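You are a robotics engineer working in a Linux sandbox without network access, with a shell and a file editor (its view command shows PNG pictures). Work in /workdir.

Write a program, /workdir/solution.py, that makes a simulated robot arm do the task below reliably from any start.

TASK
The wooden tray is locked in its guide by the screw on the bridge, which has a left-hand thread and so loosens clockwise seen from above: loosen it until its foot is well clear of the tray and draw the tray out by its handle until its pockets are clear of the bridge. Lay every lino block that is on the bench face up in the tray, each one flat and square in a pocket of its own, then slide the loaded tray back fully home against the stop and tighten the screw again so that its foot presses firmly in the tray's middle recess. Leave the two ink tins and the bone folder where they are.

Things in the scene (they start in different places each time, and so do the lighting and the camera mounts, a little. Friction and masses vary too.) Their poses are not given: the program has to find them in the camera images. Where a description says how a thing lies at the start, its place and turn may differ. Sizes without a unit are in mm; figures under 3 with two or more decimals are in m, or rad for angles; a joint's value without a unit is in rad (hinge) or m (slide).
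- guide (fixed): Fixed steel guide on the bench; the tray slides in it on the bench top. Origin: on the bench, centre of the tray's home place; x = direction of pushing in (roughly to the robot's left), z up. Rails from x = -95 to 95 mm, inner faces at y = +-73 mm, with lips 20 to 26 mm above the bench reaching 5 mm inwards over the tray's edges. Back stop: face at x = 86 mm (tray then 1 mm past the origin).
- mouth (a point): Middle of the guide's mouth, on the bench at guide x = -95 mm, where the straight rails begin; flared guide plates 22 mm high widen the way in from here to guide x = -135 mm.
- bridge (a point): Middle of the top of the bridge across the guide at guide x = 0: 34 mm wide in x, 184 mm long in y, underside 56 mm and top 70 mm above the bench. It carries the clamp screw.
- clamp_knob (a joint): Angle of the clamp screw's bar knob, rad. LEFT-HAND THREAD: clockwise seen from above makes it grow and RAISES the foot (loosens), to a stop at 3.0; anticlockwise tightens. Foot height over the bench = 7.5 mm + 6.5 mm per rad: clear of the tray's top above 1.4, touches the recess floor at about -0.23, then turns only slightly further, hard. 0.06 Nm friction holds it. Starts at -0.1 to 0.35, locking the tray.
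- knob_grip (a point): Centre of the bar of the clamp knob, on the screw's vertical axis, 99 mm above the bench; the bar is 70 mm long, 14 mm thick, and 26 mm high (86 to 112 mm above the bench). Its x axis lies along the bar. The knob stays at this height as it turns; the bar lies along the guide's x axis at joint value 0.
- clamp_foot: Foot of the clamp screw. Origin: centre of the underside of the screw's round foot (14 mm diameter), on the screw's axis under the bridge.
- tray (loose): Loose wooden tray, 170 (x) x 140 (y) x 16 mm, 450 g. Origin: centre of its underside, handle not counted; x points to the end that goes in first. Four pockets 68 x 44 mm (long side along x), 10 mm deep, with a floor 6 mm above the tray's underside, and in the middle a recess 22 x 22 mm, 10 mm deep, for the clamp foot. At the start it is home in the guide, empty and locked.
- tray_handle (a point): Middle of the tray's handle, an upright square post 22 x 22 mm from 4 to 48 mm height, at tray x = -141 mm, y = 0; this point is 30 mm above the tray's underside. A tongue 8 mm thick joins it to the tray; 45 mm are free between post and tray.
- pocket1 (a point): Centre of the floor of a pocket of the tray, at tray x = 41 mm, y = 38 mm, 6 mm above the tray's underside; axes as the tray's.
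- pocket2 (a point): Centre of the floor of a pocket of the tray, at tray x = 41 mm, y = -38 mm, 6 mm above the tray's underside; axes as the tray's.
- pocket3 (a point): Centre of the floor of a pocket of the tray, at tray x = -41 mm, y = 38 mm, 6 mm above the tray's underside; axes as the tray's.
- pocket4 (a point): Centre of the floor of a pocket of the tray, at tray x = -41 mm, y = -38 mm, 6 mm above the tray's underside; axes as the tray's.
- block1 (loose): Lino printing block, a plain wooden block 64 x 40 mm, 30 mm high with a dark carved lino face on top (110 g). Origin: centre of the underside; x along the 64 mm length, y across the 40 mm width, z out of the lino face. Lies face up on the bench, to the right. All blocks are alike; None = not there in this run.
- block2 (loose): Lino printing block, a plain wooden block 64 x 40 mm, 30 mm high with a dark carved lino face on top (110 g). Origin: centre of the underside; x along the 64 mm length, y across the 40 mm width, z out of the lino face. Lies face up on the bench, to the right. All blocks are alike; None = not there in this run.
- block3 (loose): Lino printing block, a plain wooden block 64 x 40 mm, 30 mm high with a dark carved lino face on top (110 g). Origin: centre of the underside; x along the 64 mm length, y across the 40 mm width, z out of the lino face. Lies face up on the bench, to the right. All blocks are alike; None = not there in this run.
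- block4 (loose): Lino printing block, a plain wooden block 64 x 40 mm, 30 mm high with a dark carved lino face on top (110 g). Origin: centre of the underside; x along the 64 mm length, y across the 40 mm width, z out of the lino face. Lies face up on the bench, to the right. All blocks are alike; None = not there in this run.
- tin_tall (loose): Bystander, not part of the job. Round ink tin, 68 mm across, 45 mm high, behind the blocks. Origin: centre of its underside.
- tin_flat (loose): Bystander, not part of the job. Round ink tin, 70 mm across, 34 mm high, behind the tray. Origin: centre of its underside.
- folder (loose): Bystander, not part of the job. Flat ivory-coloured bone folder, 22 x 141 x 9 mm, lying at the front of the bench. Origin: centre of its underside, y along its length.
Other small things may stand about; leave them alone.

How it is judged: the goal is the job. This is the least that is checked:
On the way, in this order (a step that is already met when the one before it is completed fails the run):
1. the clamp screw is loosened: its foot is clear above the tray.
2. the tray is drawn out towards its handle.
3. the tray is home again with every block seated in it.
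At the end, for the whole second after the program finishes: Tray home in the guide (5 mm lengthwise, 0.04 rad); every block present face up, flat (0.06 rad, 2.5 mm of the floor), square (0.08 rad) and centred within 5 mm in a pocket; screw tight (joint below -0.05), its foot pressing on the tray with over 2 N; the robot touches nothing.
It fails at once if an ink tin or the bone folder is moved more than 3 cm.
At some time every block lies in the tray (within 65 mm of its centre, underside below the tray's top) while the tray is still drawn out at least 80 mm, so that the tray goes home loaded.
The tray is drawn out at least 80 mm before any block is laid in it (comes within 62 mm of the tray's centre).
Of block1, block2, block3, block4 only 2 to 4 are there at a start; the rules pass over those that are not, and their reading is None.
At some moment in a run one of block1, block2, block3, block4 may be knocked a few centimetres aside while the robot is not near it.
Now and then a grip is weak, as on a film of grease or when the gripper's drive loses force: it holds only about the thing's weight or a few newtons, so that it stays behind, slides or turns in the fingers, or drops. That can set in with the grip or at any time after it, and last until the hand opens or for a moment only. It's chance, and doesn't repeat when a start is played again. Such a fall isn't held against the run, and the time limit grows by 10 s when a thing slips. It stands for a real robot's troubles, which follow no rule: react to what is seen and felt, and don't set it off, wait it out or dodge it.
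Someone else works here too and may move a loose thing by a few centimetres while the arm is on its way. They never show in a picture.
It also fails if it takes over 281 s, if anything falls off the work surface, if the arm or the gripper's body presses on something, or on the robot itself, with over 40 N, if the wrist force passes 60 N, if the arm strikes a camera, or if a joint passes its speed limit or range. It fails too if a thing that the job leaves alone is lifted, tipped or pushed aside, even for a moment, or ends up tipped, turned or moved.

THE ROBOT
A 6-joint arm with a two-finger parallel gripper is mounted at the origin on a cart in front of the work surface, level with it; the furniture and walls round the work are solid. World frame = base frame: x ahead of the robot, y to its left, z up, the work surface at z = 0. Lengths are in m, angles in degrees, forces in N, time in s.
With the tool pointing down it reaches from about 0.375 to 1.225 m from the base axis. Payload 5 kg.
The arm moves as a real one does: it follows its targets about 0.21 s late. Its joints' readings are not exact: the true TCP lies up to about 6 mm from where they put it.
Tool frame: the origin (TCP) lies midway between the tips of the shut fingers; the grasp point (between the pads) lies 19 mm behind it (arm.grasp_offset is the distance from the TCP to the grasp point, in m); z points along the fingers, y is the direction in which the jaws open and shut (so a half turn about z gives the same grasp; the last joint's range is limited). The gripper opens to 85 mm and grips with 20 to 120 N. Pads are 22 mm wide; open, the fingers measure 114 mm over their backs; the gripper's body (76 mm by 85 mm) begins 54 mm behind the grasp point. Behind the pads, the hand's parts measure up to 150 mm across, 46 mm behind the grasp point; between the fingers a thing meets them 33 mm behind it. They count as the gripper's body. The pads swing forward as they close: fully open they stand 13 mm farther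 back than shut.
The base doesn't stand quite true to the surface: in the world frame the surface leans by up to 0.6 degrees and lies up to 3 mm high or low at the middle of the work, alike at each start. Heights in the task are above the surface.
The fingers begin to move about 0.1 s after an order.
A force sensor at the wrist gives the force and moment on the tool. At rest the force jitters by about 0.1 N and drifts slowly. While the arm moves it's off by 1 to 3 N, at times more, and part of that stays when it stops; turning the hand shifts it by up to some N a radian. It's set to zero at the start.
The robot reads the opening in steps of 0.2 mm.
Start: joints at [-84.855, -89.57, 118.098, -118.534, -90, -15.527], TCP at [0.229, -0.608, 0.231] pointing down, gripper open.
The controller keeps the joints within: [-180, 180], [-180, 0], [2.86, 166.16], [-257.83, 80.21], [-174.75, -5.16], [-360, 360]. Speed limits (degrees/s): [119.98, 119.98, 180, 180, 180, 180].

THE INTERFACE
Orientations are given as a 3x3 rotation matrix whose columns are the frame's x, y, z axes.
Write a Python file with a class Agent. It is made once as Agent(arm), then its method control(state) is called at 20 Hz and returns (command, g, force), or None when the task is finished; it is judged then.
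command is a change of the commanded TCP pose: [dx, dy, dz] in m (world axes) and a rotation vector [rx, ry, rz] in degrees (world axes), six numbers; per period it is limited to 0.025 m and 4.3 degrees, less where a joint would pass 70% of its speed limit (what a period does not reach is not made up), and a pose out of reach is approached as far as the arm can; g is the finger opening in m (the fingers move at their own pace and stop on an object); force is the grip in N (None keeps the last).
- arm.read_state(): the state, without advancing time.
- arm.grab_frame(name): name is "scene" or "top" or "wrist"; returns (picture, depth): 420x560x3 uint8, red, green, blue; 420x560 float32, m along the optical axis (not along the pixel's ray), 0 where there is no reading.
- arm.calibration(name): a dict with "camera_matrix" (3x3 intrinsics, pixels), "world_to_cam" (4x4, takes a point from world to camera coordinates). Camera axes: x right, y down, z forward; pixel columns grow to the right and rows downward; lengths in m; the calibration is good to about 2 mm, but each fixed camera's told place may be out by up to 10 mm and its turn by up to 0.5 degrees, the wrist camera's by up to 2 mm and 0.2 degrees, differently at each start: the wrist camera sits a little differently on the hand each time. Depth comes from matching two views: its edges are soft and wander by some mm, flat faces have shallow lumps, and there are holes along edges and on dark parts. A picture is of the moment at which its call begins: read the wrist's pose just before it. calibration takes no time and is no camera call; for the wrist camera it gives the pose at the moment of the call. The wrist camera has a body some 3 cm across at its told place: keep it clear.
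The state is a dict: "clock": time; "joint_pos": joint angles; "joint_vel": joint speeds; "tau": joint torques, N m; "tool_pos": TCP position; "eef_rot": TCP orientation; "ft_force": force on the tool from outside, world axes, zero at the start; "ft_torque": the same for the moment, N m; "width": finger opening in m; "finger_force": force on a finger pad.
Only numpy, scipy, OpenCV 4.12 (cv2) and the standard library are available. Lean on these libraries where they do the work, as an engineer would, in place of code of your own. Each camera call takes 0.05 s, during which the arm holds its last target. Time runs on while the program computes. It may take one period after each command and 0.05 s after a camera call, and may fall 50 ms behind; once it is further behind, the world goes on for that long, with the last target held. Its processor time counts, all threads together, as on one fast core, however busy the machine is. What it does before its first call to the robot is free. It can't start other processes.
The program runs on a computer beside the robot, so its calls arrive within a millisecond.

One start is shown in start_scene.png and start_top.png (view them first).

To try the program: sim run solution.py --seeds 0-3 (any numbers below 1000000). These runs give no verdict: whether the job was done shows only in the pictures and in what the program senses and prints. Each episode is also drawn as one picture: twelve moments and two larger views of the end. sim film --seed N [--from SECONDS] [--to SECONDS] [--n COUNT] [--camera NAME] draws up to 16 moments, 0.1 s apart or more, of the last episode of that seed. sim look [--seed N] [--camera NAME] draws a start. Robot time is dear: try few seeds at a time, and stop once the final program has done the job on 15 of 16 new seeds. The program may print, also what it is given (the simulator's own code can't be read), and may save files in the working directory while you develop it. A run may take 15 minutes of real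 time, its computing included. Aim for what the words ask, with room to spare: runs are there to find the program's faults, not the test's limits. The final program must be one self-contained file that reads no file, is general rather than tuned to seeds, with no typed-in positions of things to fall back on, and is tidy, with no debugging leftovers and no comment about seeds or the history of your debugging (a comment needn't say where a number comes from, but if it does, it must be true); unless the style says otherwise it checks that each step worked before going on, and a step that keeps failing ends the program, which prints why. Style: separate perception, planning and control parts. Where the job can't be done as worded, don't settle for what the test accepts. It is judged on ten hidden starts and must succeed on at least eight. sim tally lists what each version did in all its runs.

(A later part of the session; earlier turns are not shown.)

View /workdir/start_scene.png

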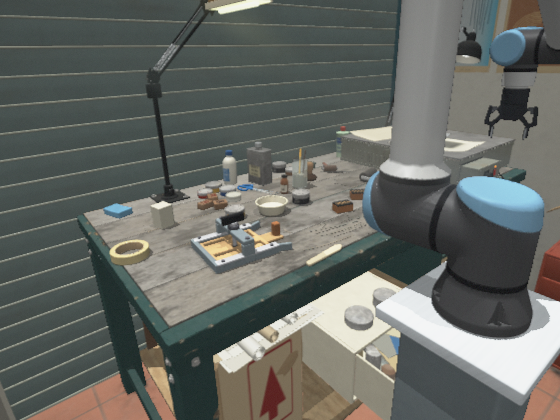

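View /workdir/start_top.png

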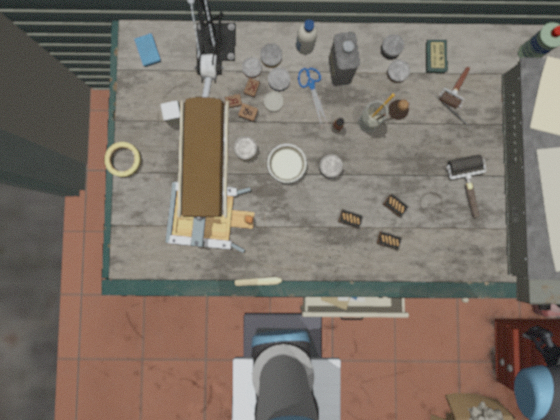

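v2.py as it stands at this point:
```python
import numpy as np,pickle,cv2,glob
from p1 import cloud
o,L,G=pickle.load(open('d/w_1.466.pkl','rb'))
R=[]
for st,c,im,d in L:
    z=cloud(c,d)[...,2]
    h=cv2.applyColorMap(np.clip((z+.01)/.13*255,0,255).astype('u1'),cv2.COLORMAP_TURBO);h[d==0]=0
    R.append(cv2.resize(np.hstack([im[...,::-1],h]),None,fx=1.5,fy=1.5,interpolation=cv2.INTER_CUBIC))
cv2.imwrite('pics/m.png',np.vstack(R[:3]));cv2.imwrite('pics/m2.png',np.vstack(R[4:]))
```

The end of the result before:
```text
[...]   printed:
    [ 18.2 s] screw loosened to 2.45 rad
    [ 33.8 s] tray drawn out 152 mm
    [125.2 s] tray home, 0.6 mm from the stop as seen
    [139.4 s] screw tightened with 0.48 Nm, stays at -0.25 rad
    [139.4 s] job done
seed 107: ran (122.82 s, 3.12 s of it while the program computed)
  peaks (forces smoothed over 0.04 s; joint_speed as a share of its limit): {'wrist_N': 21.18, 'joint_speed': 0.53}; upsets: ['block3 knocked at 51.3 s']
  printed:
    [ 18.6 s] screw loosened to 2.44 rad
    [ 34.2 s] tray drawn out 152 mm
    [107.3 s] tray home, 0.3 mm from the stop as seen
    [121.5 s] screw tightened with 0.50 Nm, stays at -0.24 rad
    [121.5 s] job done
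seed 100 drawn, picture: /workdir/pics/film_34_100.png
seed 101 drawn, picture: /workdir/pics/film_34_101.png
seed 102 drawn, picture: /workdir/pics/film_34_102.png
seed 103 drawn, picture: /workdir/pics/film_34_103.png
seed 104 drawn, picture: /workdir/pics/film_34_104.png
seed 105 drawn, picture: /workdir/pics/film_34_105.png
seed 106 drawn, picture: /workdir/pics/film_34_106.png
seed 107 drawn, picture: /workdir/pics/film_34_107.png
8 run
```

```bash
cd /workdir; sim run solution.py --seeds 108-115 | grep -v -e 'drawn, pic' -e printed: -e '1 of . blocks' -e '2 of [34] blocks' -e '3 of 4 blocks'; python3 - <<'E'
import cv2,glob,numpy as np
for k,a in(('e1',100),('e2',108)):
    I=[cv2.imread(sorted(glob.glob(f'pics/film_*_{s}.png'))[-1])[675:] for s in range(a,a+8)]
    cv2.imwrite(f'pics/{k}.png',np.vstack([np.hstack(I[i:i+2]) for i in range(0,8,2)]))
E
```

View /workdir/pics/e1.png

View /workdir/pics/e2.png

```text
seed 108: ran (141.35 s, 3.35 s of it while the program computed)
  peaks (forces smoothed over 0.04 s; joint_speed as a share of its limit): {'wrist_N': 20.08, 'joint_speed': 0.52}; upsets: ['block1 was moved 27 mm at 36.7 s', 'block2 knocked at 53.9 s']
    [ 18.2 s] screw loosened to 2.45 rad
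    [ 34.0 s] tray drawn out 151 mm
    [110.8 s] 4 of 4 blocks seated
    [125.9 s] tray home, 0.1 mm from the stop as seen
    [140.0 s] screw tightened with 0.50 Nm, stays at -0.25 rad
    [140.0 s] job done
seed 109: ran (142.43 s, 2.78 s of it while the program computed)
  peaks (forces smoothed over 0.04 s; joint_speed as a share of its limit): {'wrist_N': 22.6, 'joint_speed': 0.55}
    [ 18.3 s] screw loosened to 2.46 rad
    [ 34.0 s] tray drawn out 152 mm
    [112.2 s] 4 of 4 blocks seated
    [127.0 s] tray home, 0.3 mm from the stop as seen
    [141.1 s] screw tightened with 0.52 Nm, stays at -0.24 rad
    [141.1 s] job done
seed 110: ran (140.12 s, 2.47 s of it while the program computed)
  peaks (forces smoothed over 0.04 s; joint_speed as a share of its limit): {'wrist_N': 22.18, 'joint_speed': 0.53}; upsets: ['block3 knocked at 48.8 s']
    [ 18.5 s] screw loosened to 2.45 rad
    [ 34.1 s] tray drawn out 152 mm
    [109.8 s] 4 of 4 blocks seated
    [124.6 s] tray home, 0.1 mm from the stop as seen
    [138.8 s] screw tightened with 0.47 Nm, stays at -0.25 rad
    [138.8 s] job done
seed 111: ran (102.23 s, 2.68 s of it while the program computed)
  peaks (forces smoothed over 0.04 s; joint_speed as a share of its limit): {'wrist_N': 19.11, 'joint_speed': 0.5}; upsets: ['block1 knocked at 12.8 s']
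    [ 18.3 s] screw loosened to 2.45 rad
    [ 34.0 s] tray drawn out 152 mm
    [ 71.5 s] 2 of 2 blocks seated
    [ 86.8 s] tray home, 0.8 mm from the stop as seen
    [100.9 s] screw tightened with 0.50 Nm, stays at -0.26 rad
    [100.9 s] job done
seed 112: ran (141.63 s, 2.93 s of it while the program computed)
  peaks (forces smoothed over 0.04 s; joint_speed as a share of its limit): {'wrist_N': 23.63, 'joint_speed': 0.52}; upsets: ['block1 knocked at 53.8 s']
    [ 18.5 s] screw loosened to 2.45 rad
    [ 34.1 s] tray drawn out 152 mm
    [111.3 s] 4 of 4 blocks seated
    [126.2 s] tray home, 0.7 mm from the stop as seen
    [140.3 s] screw tightened with 0.51 Nm, stays at -0.26 rad
    [140.3 s] job done
seed 113: ran (102.94 s, 2.24 s of it while the program computed)
  peaks (forces smoothed over 0.04 s; joint_speed as a share of its limit): {'wrist_N': 21.27, 'joint_speed': 0.53}
    [ 18.4 s] screw loosened to 2.44 rad
    [ 26.4 s] no firm grip on the handle
    [ 35.2 s] tray drawn out 152 mm
    [ 72.3 s] 2 of 2 blocks seated
    [ 87.5 s] tray home, 0.7 mm from the stop as seen
    [101.6 s] screw tightened with 0.49 Nm, stays at -0.25 rad
    [101.6 s] job done
seed 114: ran (123.19 s, 2.99 s of it while the program computed)
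  peaks (forces smoothed over 0.04 s; joint_speed as a share of its limit): {'wrist_N': 21.91, 'joint_speed': 0.5}; upsets: ['block1 knocked at 8.9 s']
    [ 18.1 s] screw loosened to 2.44 rad
    [ 33.8 s] tray drawn out 152 mm
    [ 92.4 s] 3 of 3 blocks seated
    [107.8 s] tray home, 0.3 mm from the stop as seen
    [121.8 s] screw tightened with 0.49 Nm, stays at -0.25 rad
    [121.8 s] job done
seed 115: ran (143.75 s, 3.15 s of it while the program computed)
  peaks (forces smoothed over 0.04 s; joint_speed as a share of its limit): {'wrist_N': 20.27, 'joint_speed': 0.53}; upsets: ['block1 knocked at 34.2 s']
    [ 18.5 s] screw loosened to 2.46 rad
    [ 34.0 s] tray drawn out 152 mm
    [113.5 s] 4 of 4 blocks seated
    [128.4 s] tray home, 0.3 mm from the stop as seen
    [142.4 s] screw tightened with 0.48 Nm, stays at -0.26 rad
    [142.4 s] job done
8 run
```

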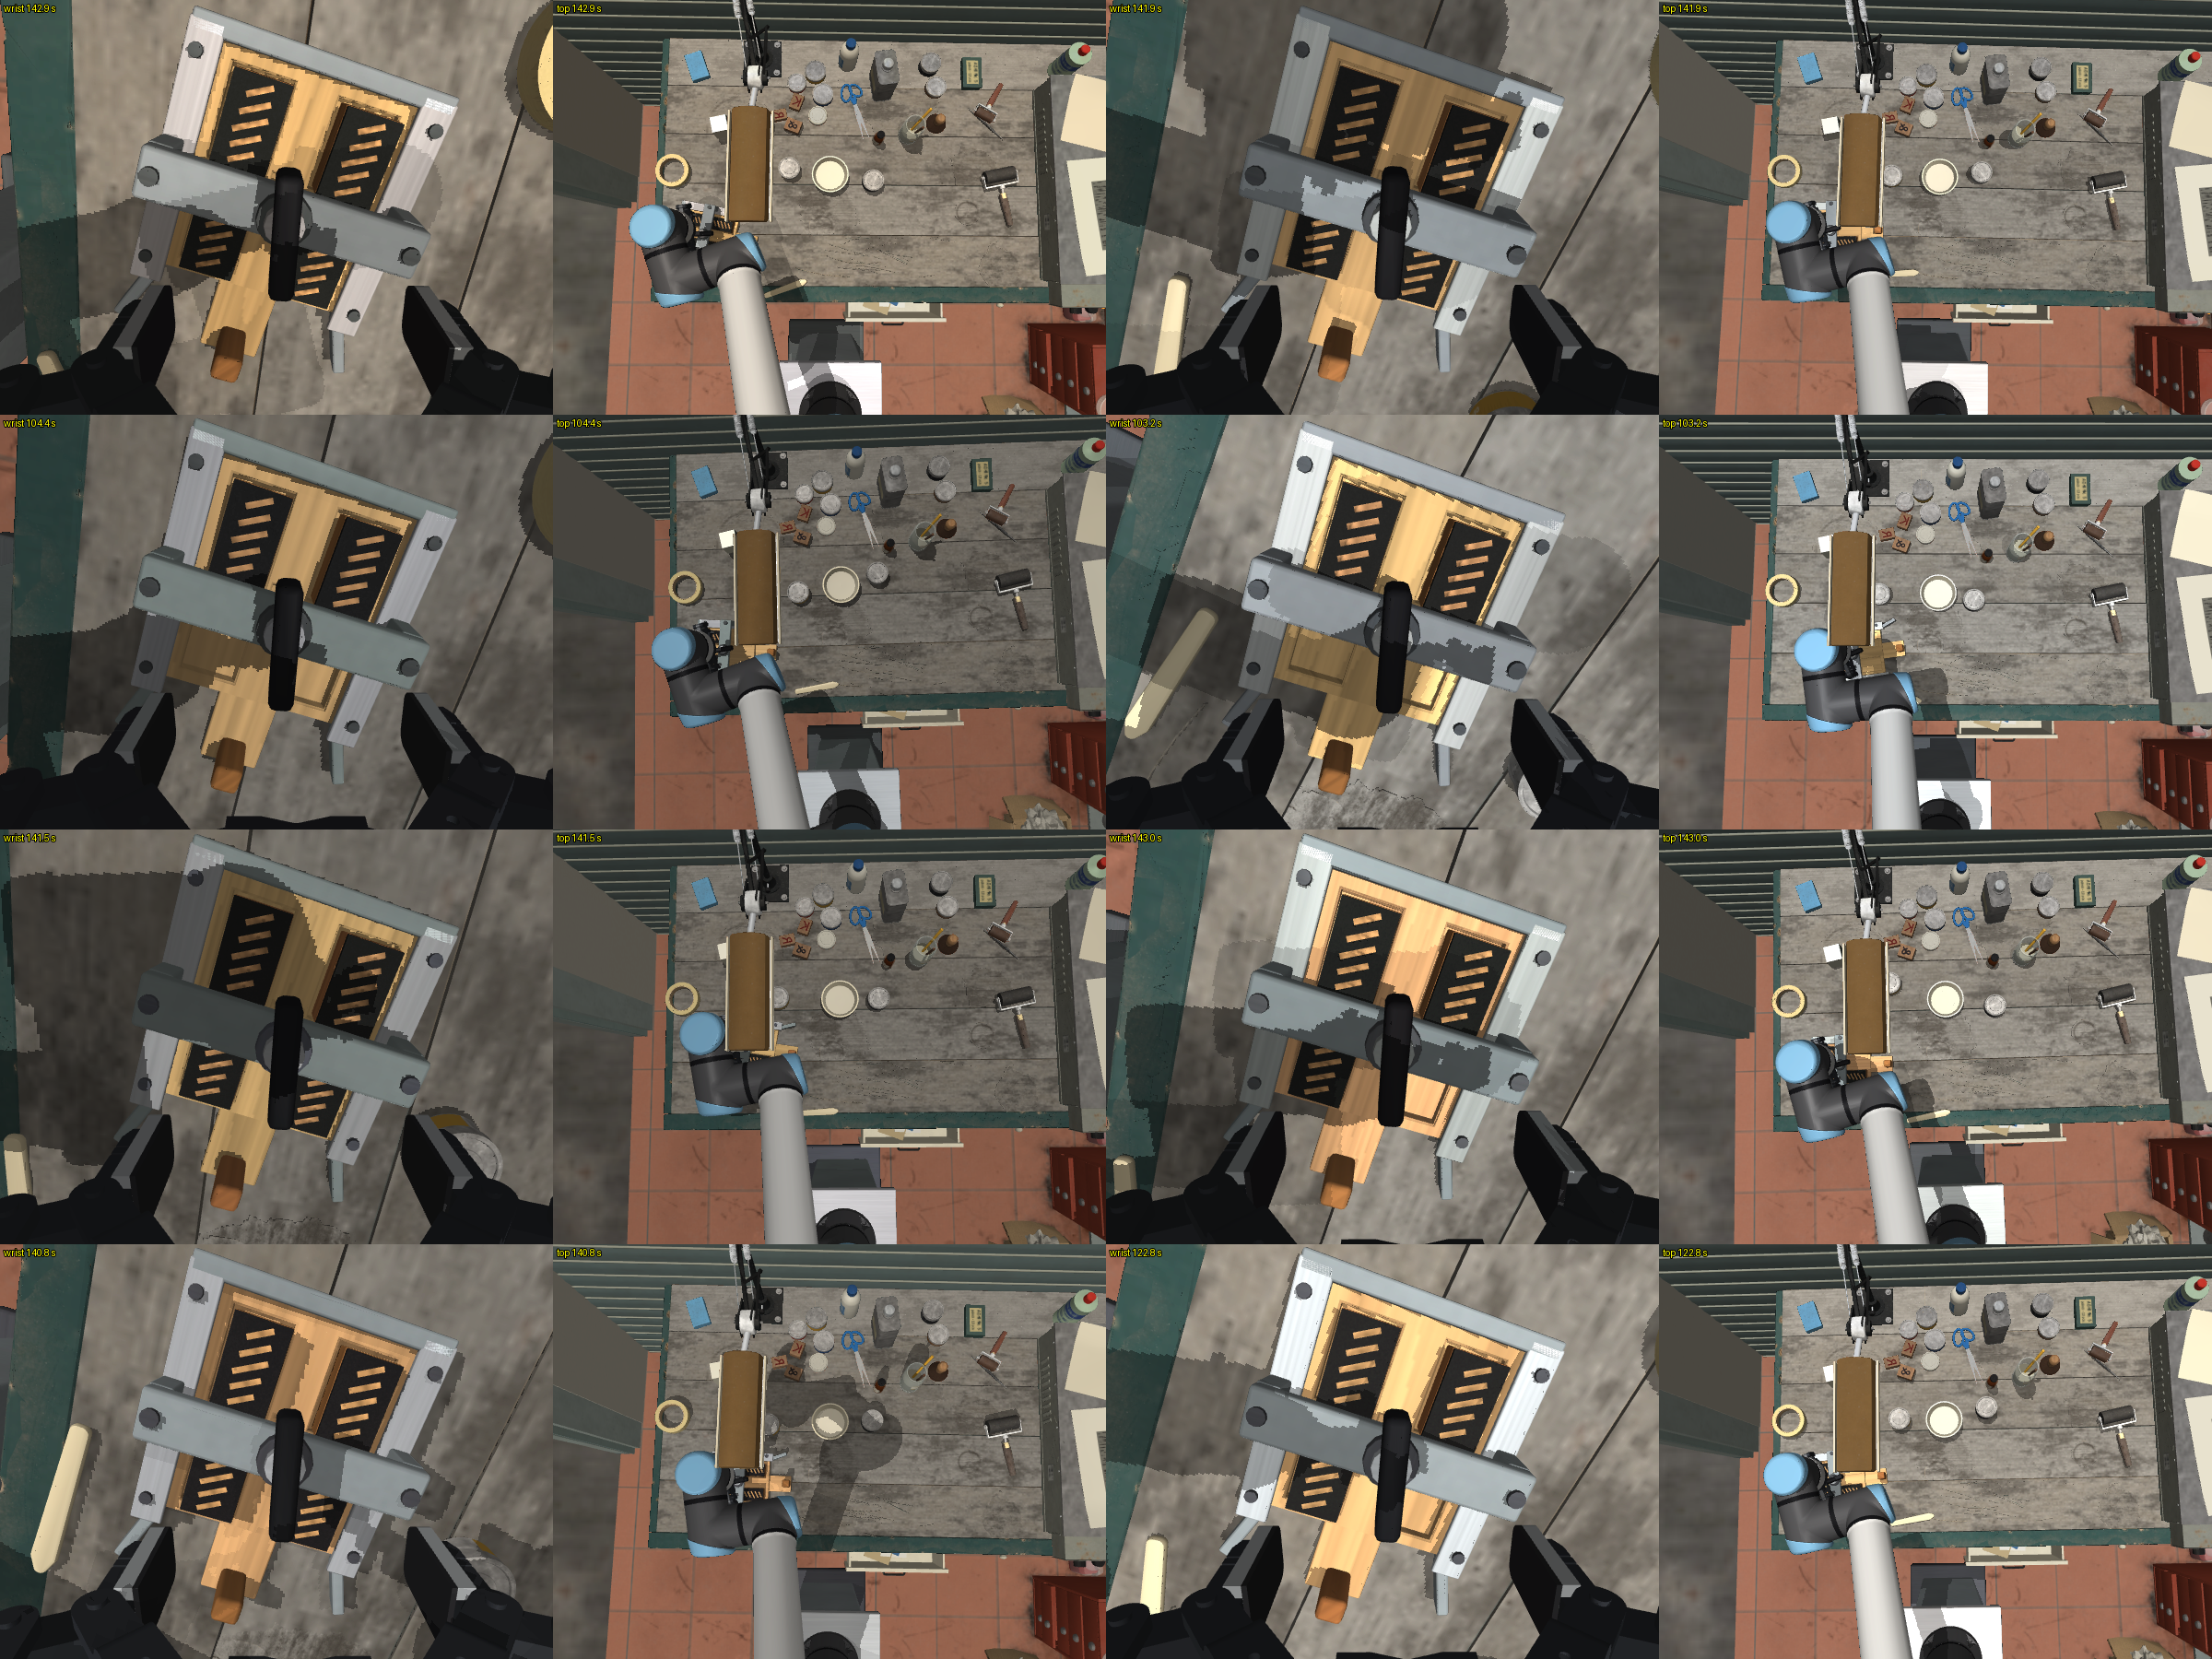

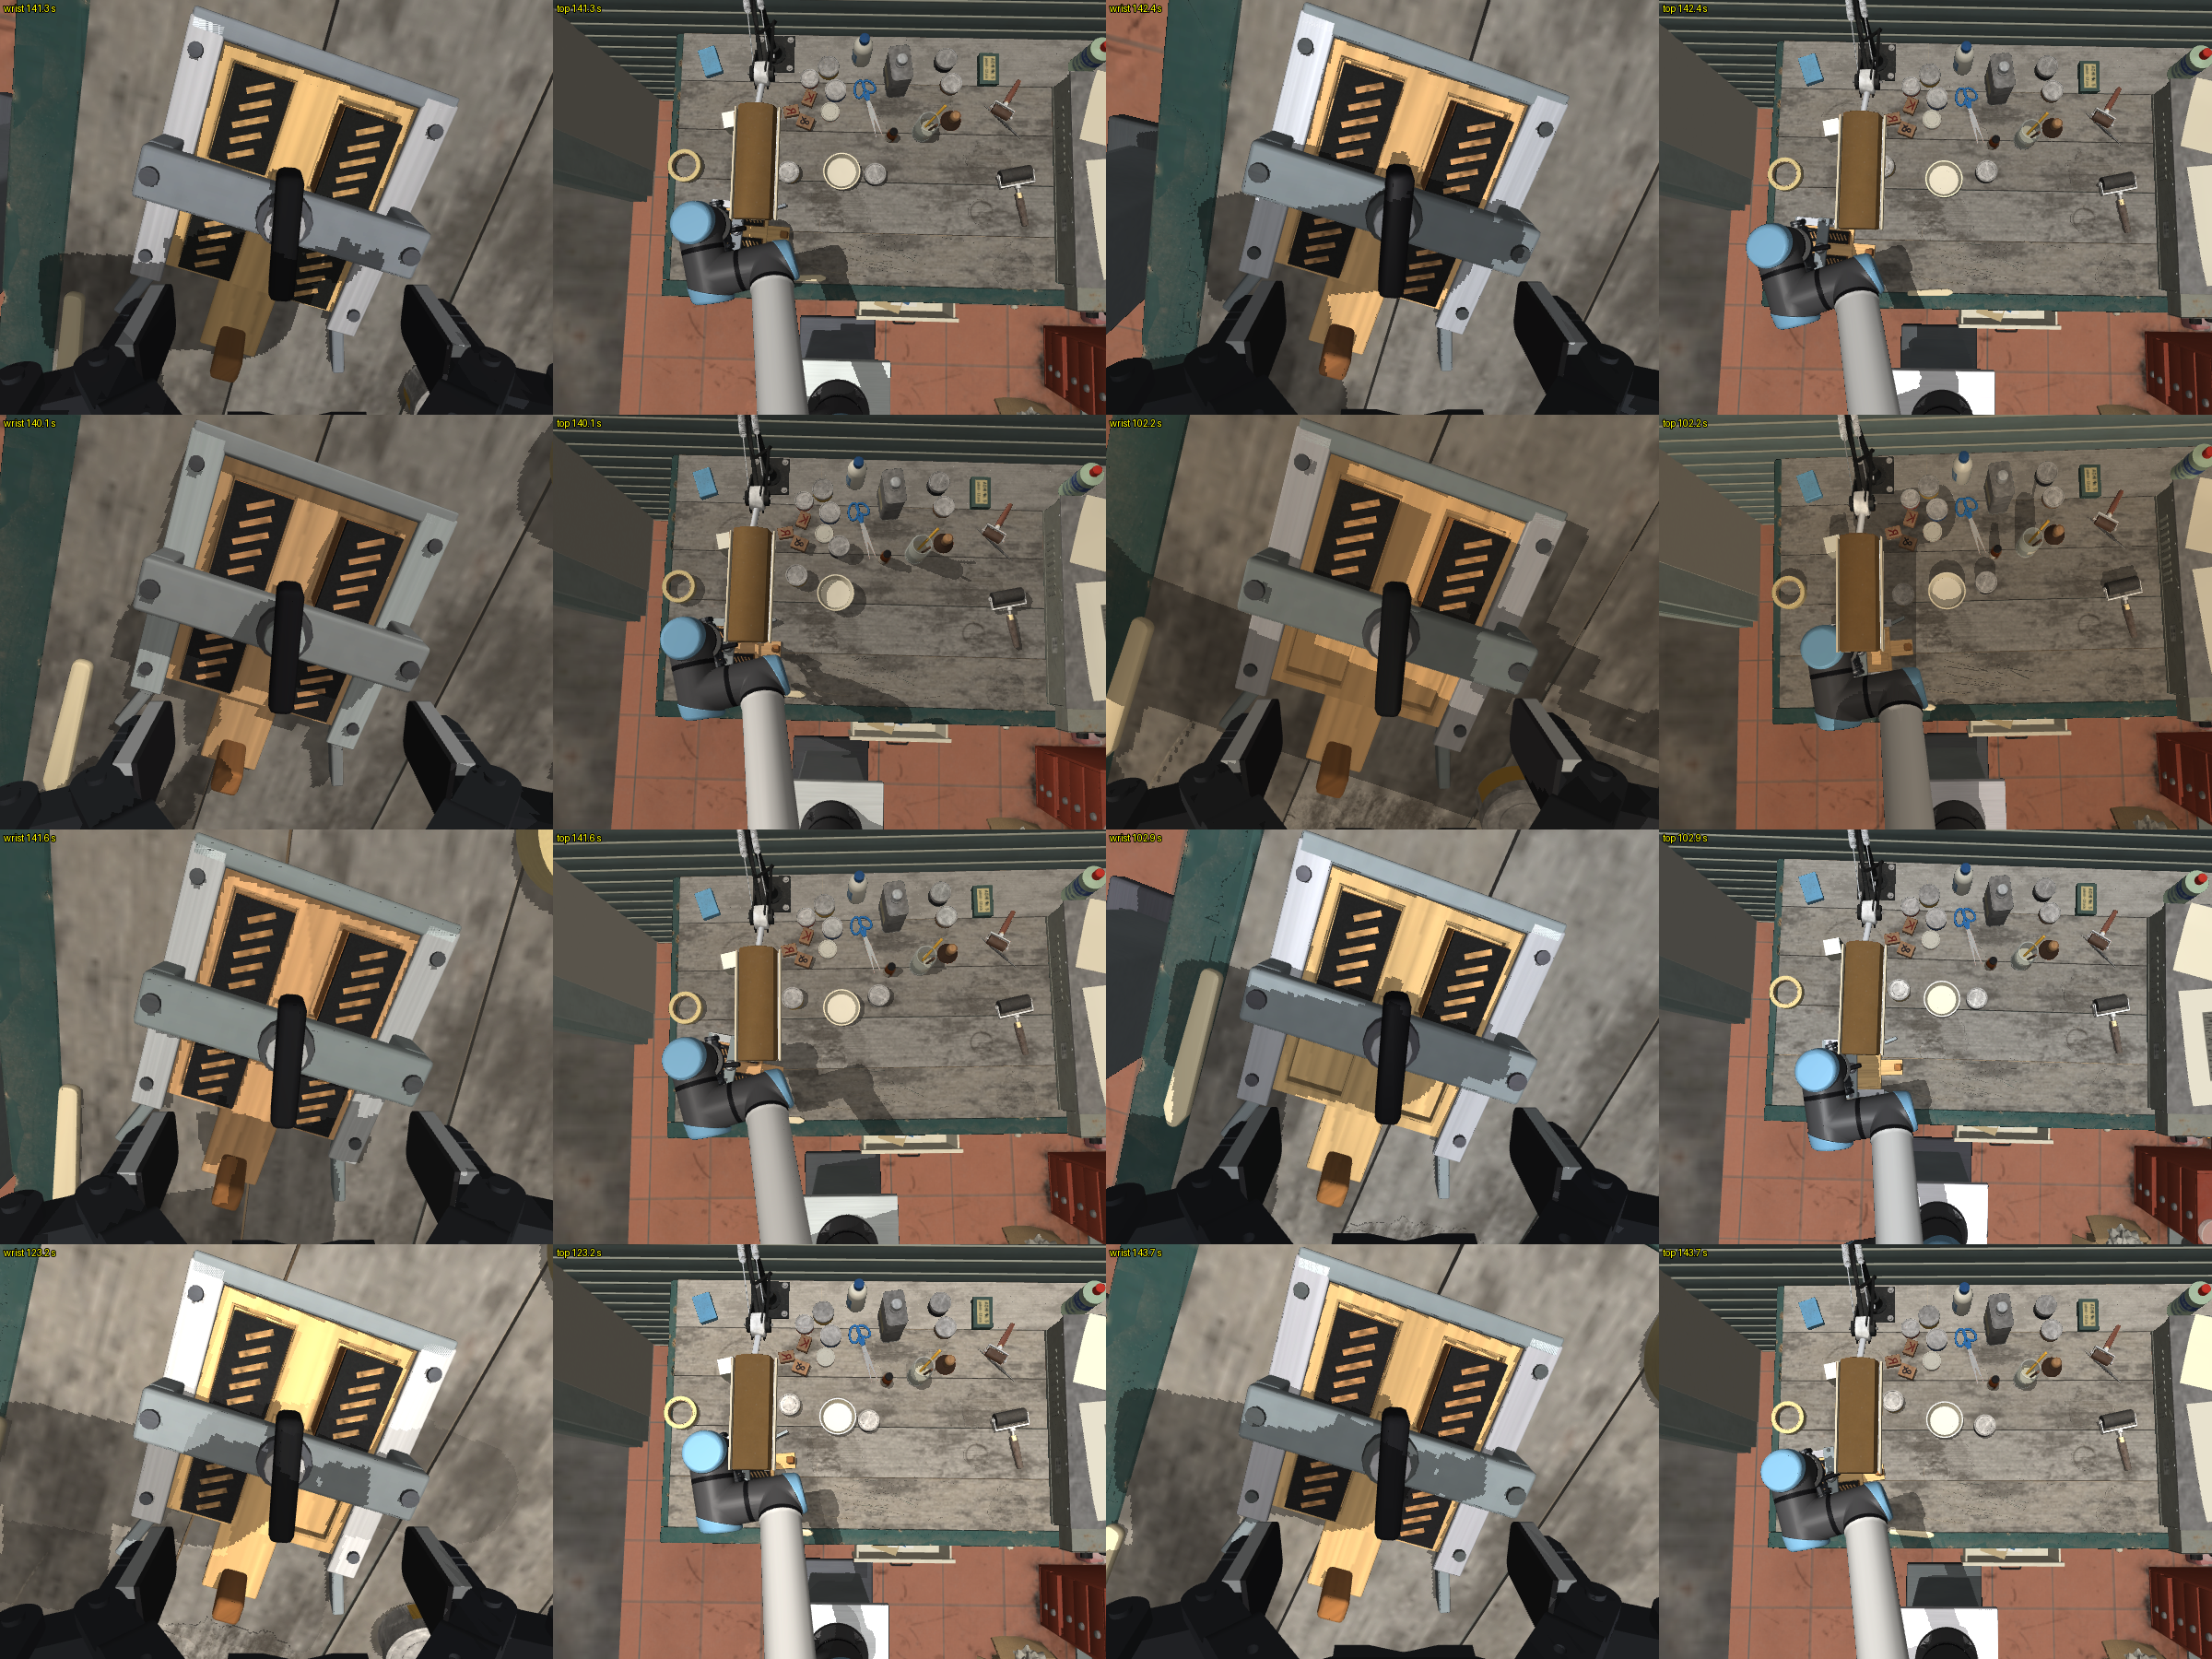

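```bash
cd /workdir; f=$(sim film --seed 105 --from 0 --to 115 --n 12 --camera top | awk '{print $2}'); cp $f pics/m.png
for s in $(seq 100 115); do sim film --seed $s --from 0 --to 57 --n 2 --camera scene | awk '{print $2}'; done > l.txt
python3 - <<'E'
import cv2,numpy as np
R=[]
for f in open('l.txt').read().split():
    im=cv2.imread(f);h=im.shape[0];w=h*4//3;a,b=[cv2.cvtColor(im[:,i*w:(i+1)*w],cv2.COLOR_BGR2GRAY) for i in(0,1)]
    R.append(cv2.resize(np.dstack([b,b,a])[int(.38*h):int(.75*h),int(.27*w):int(.68*w)],(480,325),interpolation=cv2.INTER_CUBIC))
print(im.shape);cv2.imwrite('pics/m2.png',np.vstack([np.hstack(R[i:i+4]) for i in range(0,16,4)]))
E
sim tally | cut -c1-220
```

View /workdir/pics/m.png

View /workdir/pics/m2.png

```text
(450, 1200, 3)
version 1, p0.py: 1 runs, on seeds 0; peak wrist force 0 N, highest fall 0 mm, largest shift of a thing to be left alone 0 mm
version 2, p0.py: 8 runs, on seeds 0-7; peak wrist force 0 N, highest fall 0 mm, largest shift of a thing to be left alone 0 mm
version 3, p1.py: 1 runs, on seeds 0; peak wrist force 2 N, highest fall 0 mm, largest shift of a thing to be left alone 0 mm
version 4, dev.py: 1 runs, on seeds 0; peak wrist force 34 N, highest fall 0 mm, largest shift of a thing to be left alone 0 mm
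version 5, dev.py: 3 runs, on seeds 1-3; peak wrist force 47 N, highest fall 0 mm, largest shift of a thing to be left alone 0 mm
version 6, devdrop.py: 3 runs, on seeds 1,4-5; peak wrist force 40 N, highest fall 38 mm, largest shift of a thing to be left alone 0 mm
version 7, devshove.py: 2 runs, on seeds 6-7; peak wrist force 24 N, highest fall 0 mm, largest shift of a thing to be left alone 0 mm
version 8, dev.py: 4 runs, on seeds 5,7-9; peak wrist force 28 N, highest fall 0 mm, largest shift of a thing to be left alone 0 mm
version 9, devflip.py: 1 runs, on seeds 8; peak wrist force 19 N, highest fall 0 mm, largest shift of a thing to be left alone 0 mm
version 10, devdrop.py: 2 runs, on seeds 9-10; peak wrist force 23 N, highest fall 46 mm, largest shift of a thing to be left alone 0 mm
version 11, solution.py as it stands: 16 runs, on seeds 100-115; peak wrist force 27 N, highest fall 0 mm, largest shift of a thing to be left alone 0 mm
```

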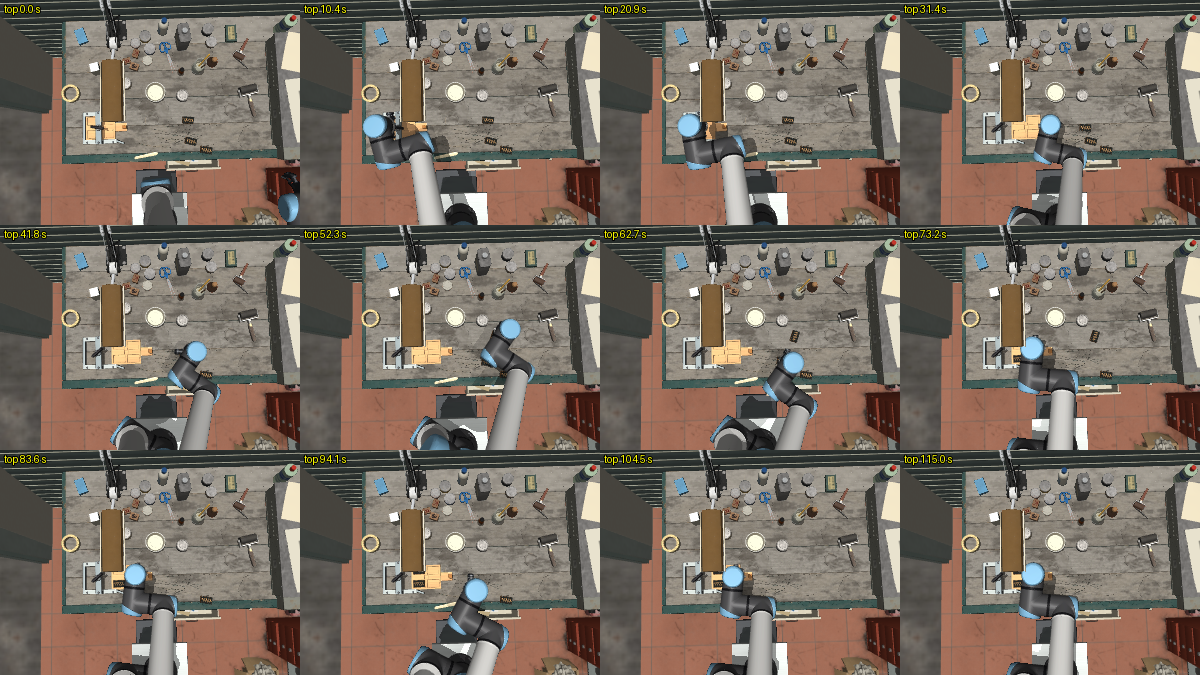

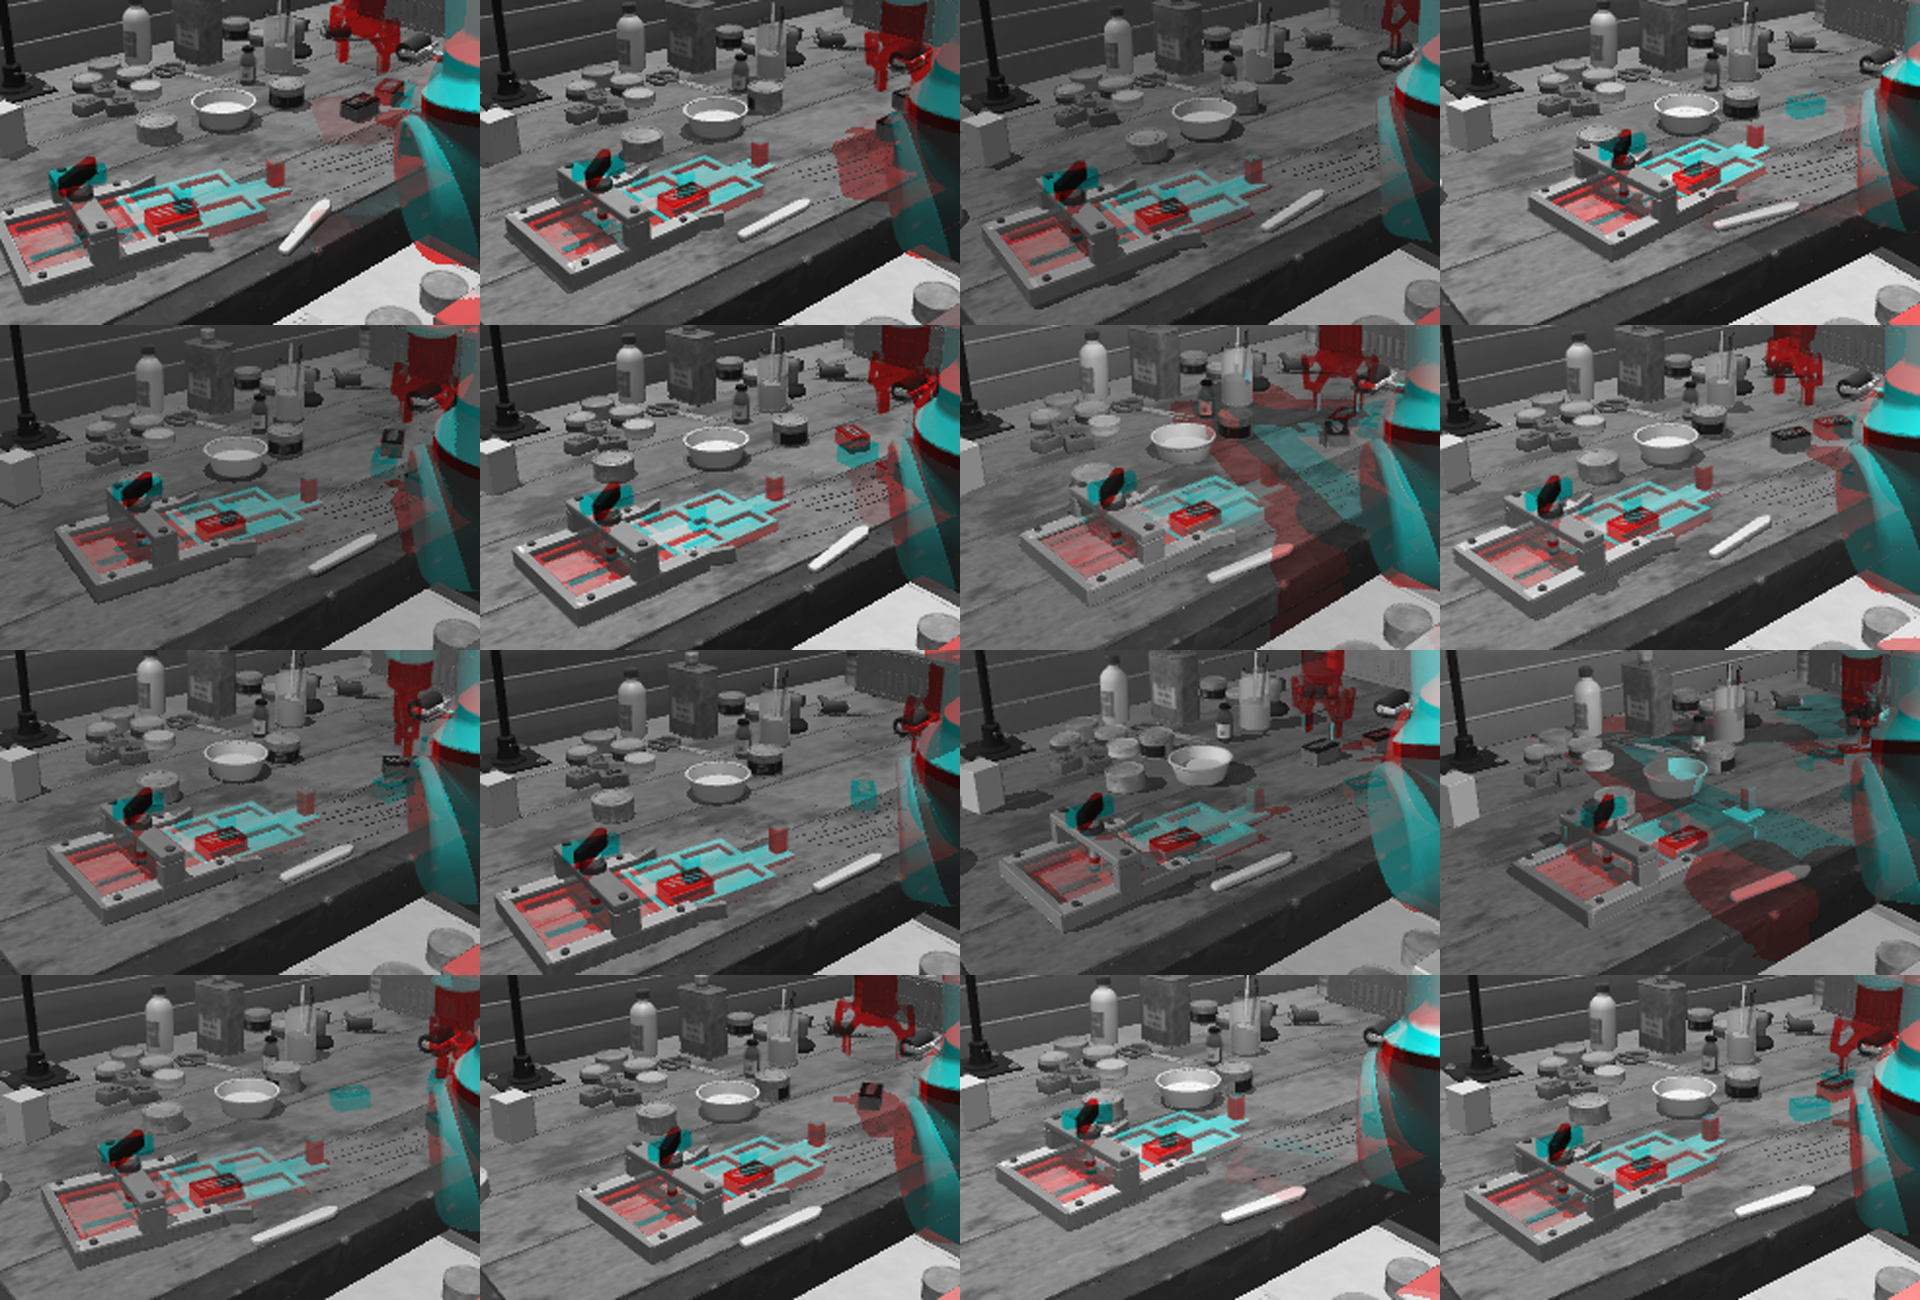

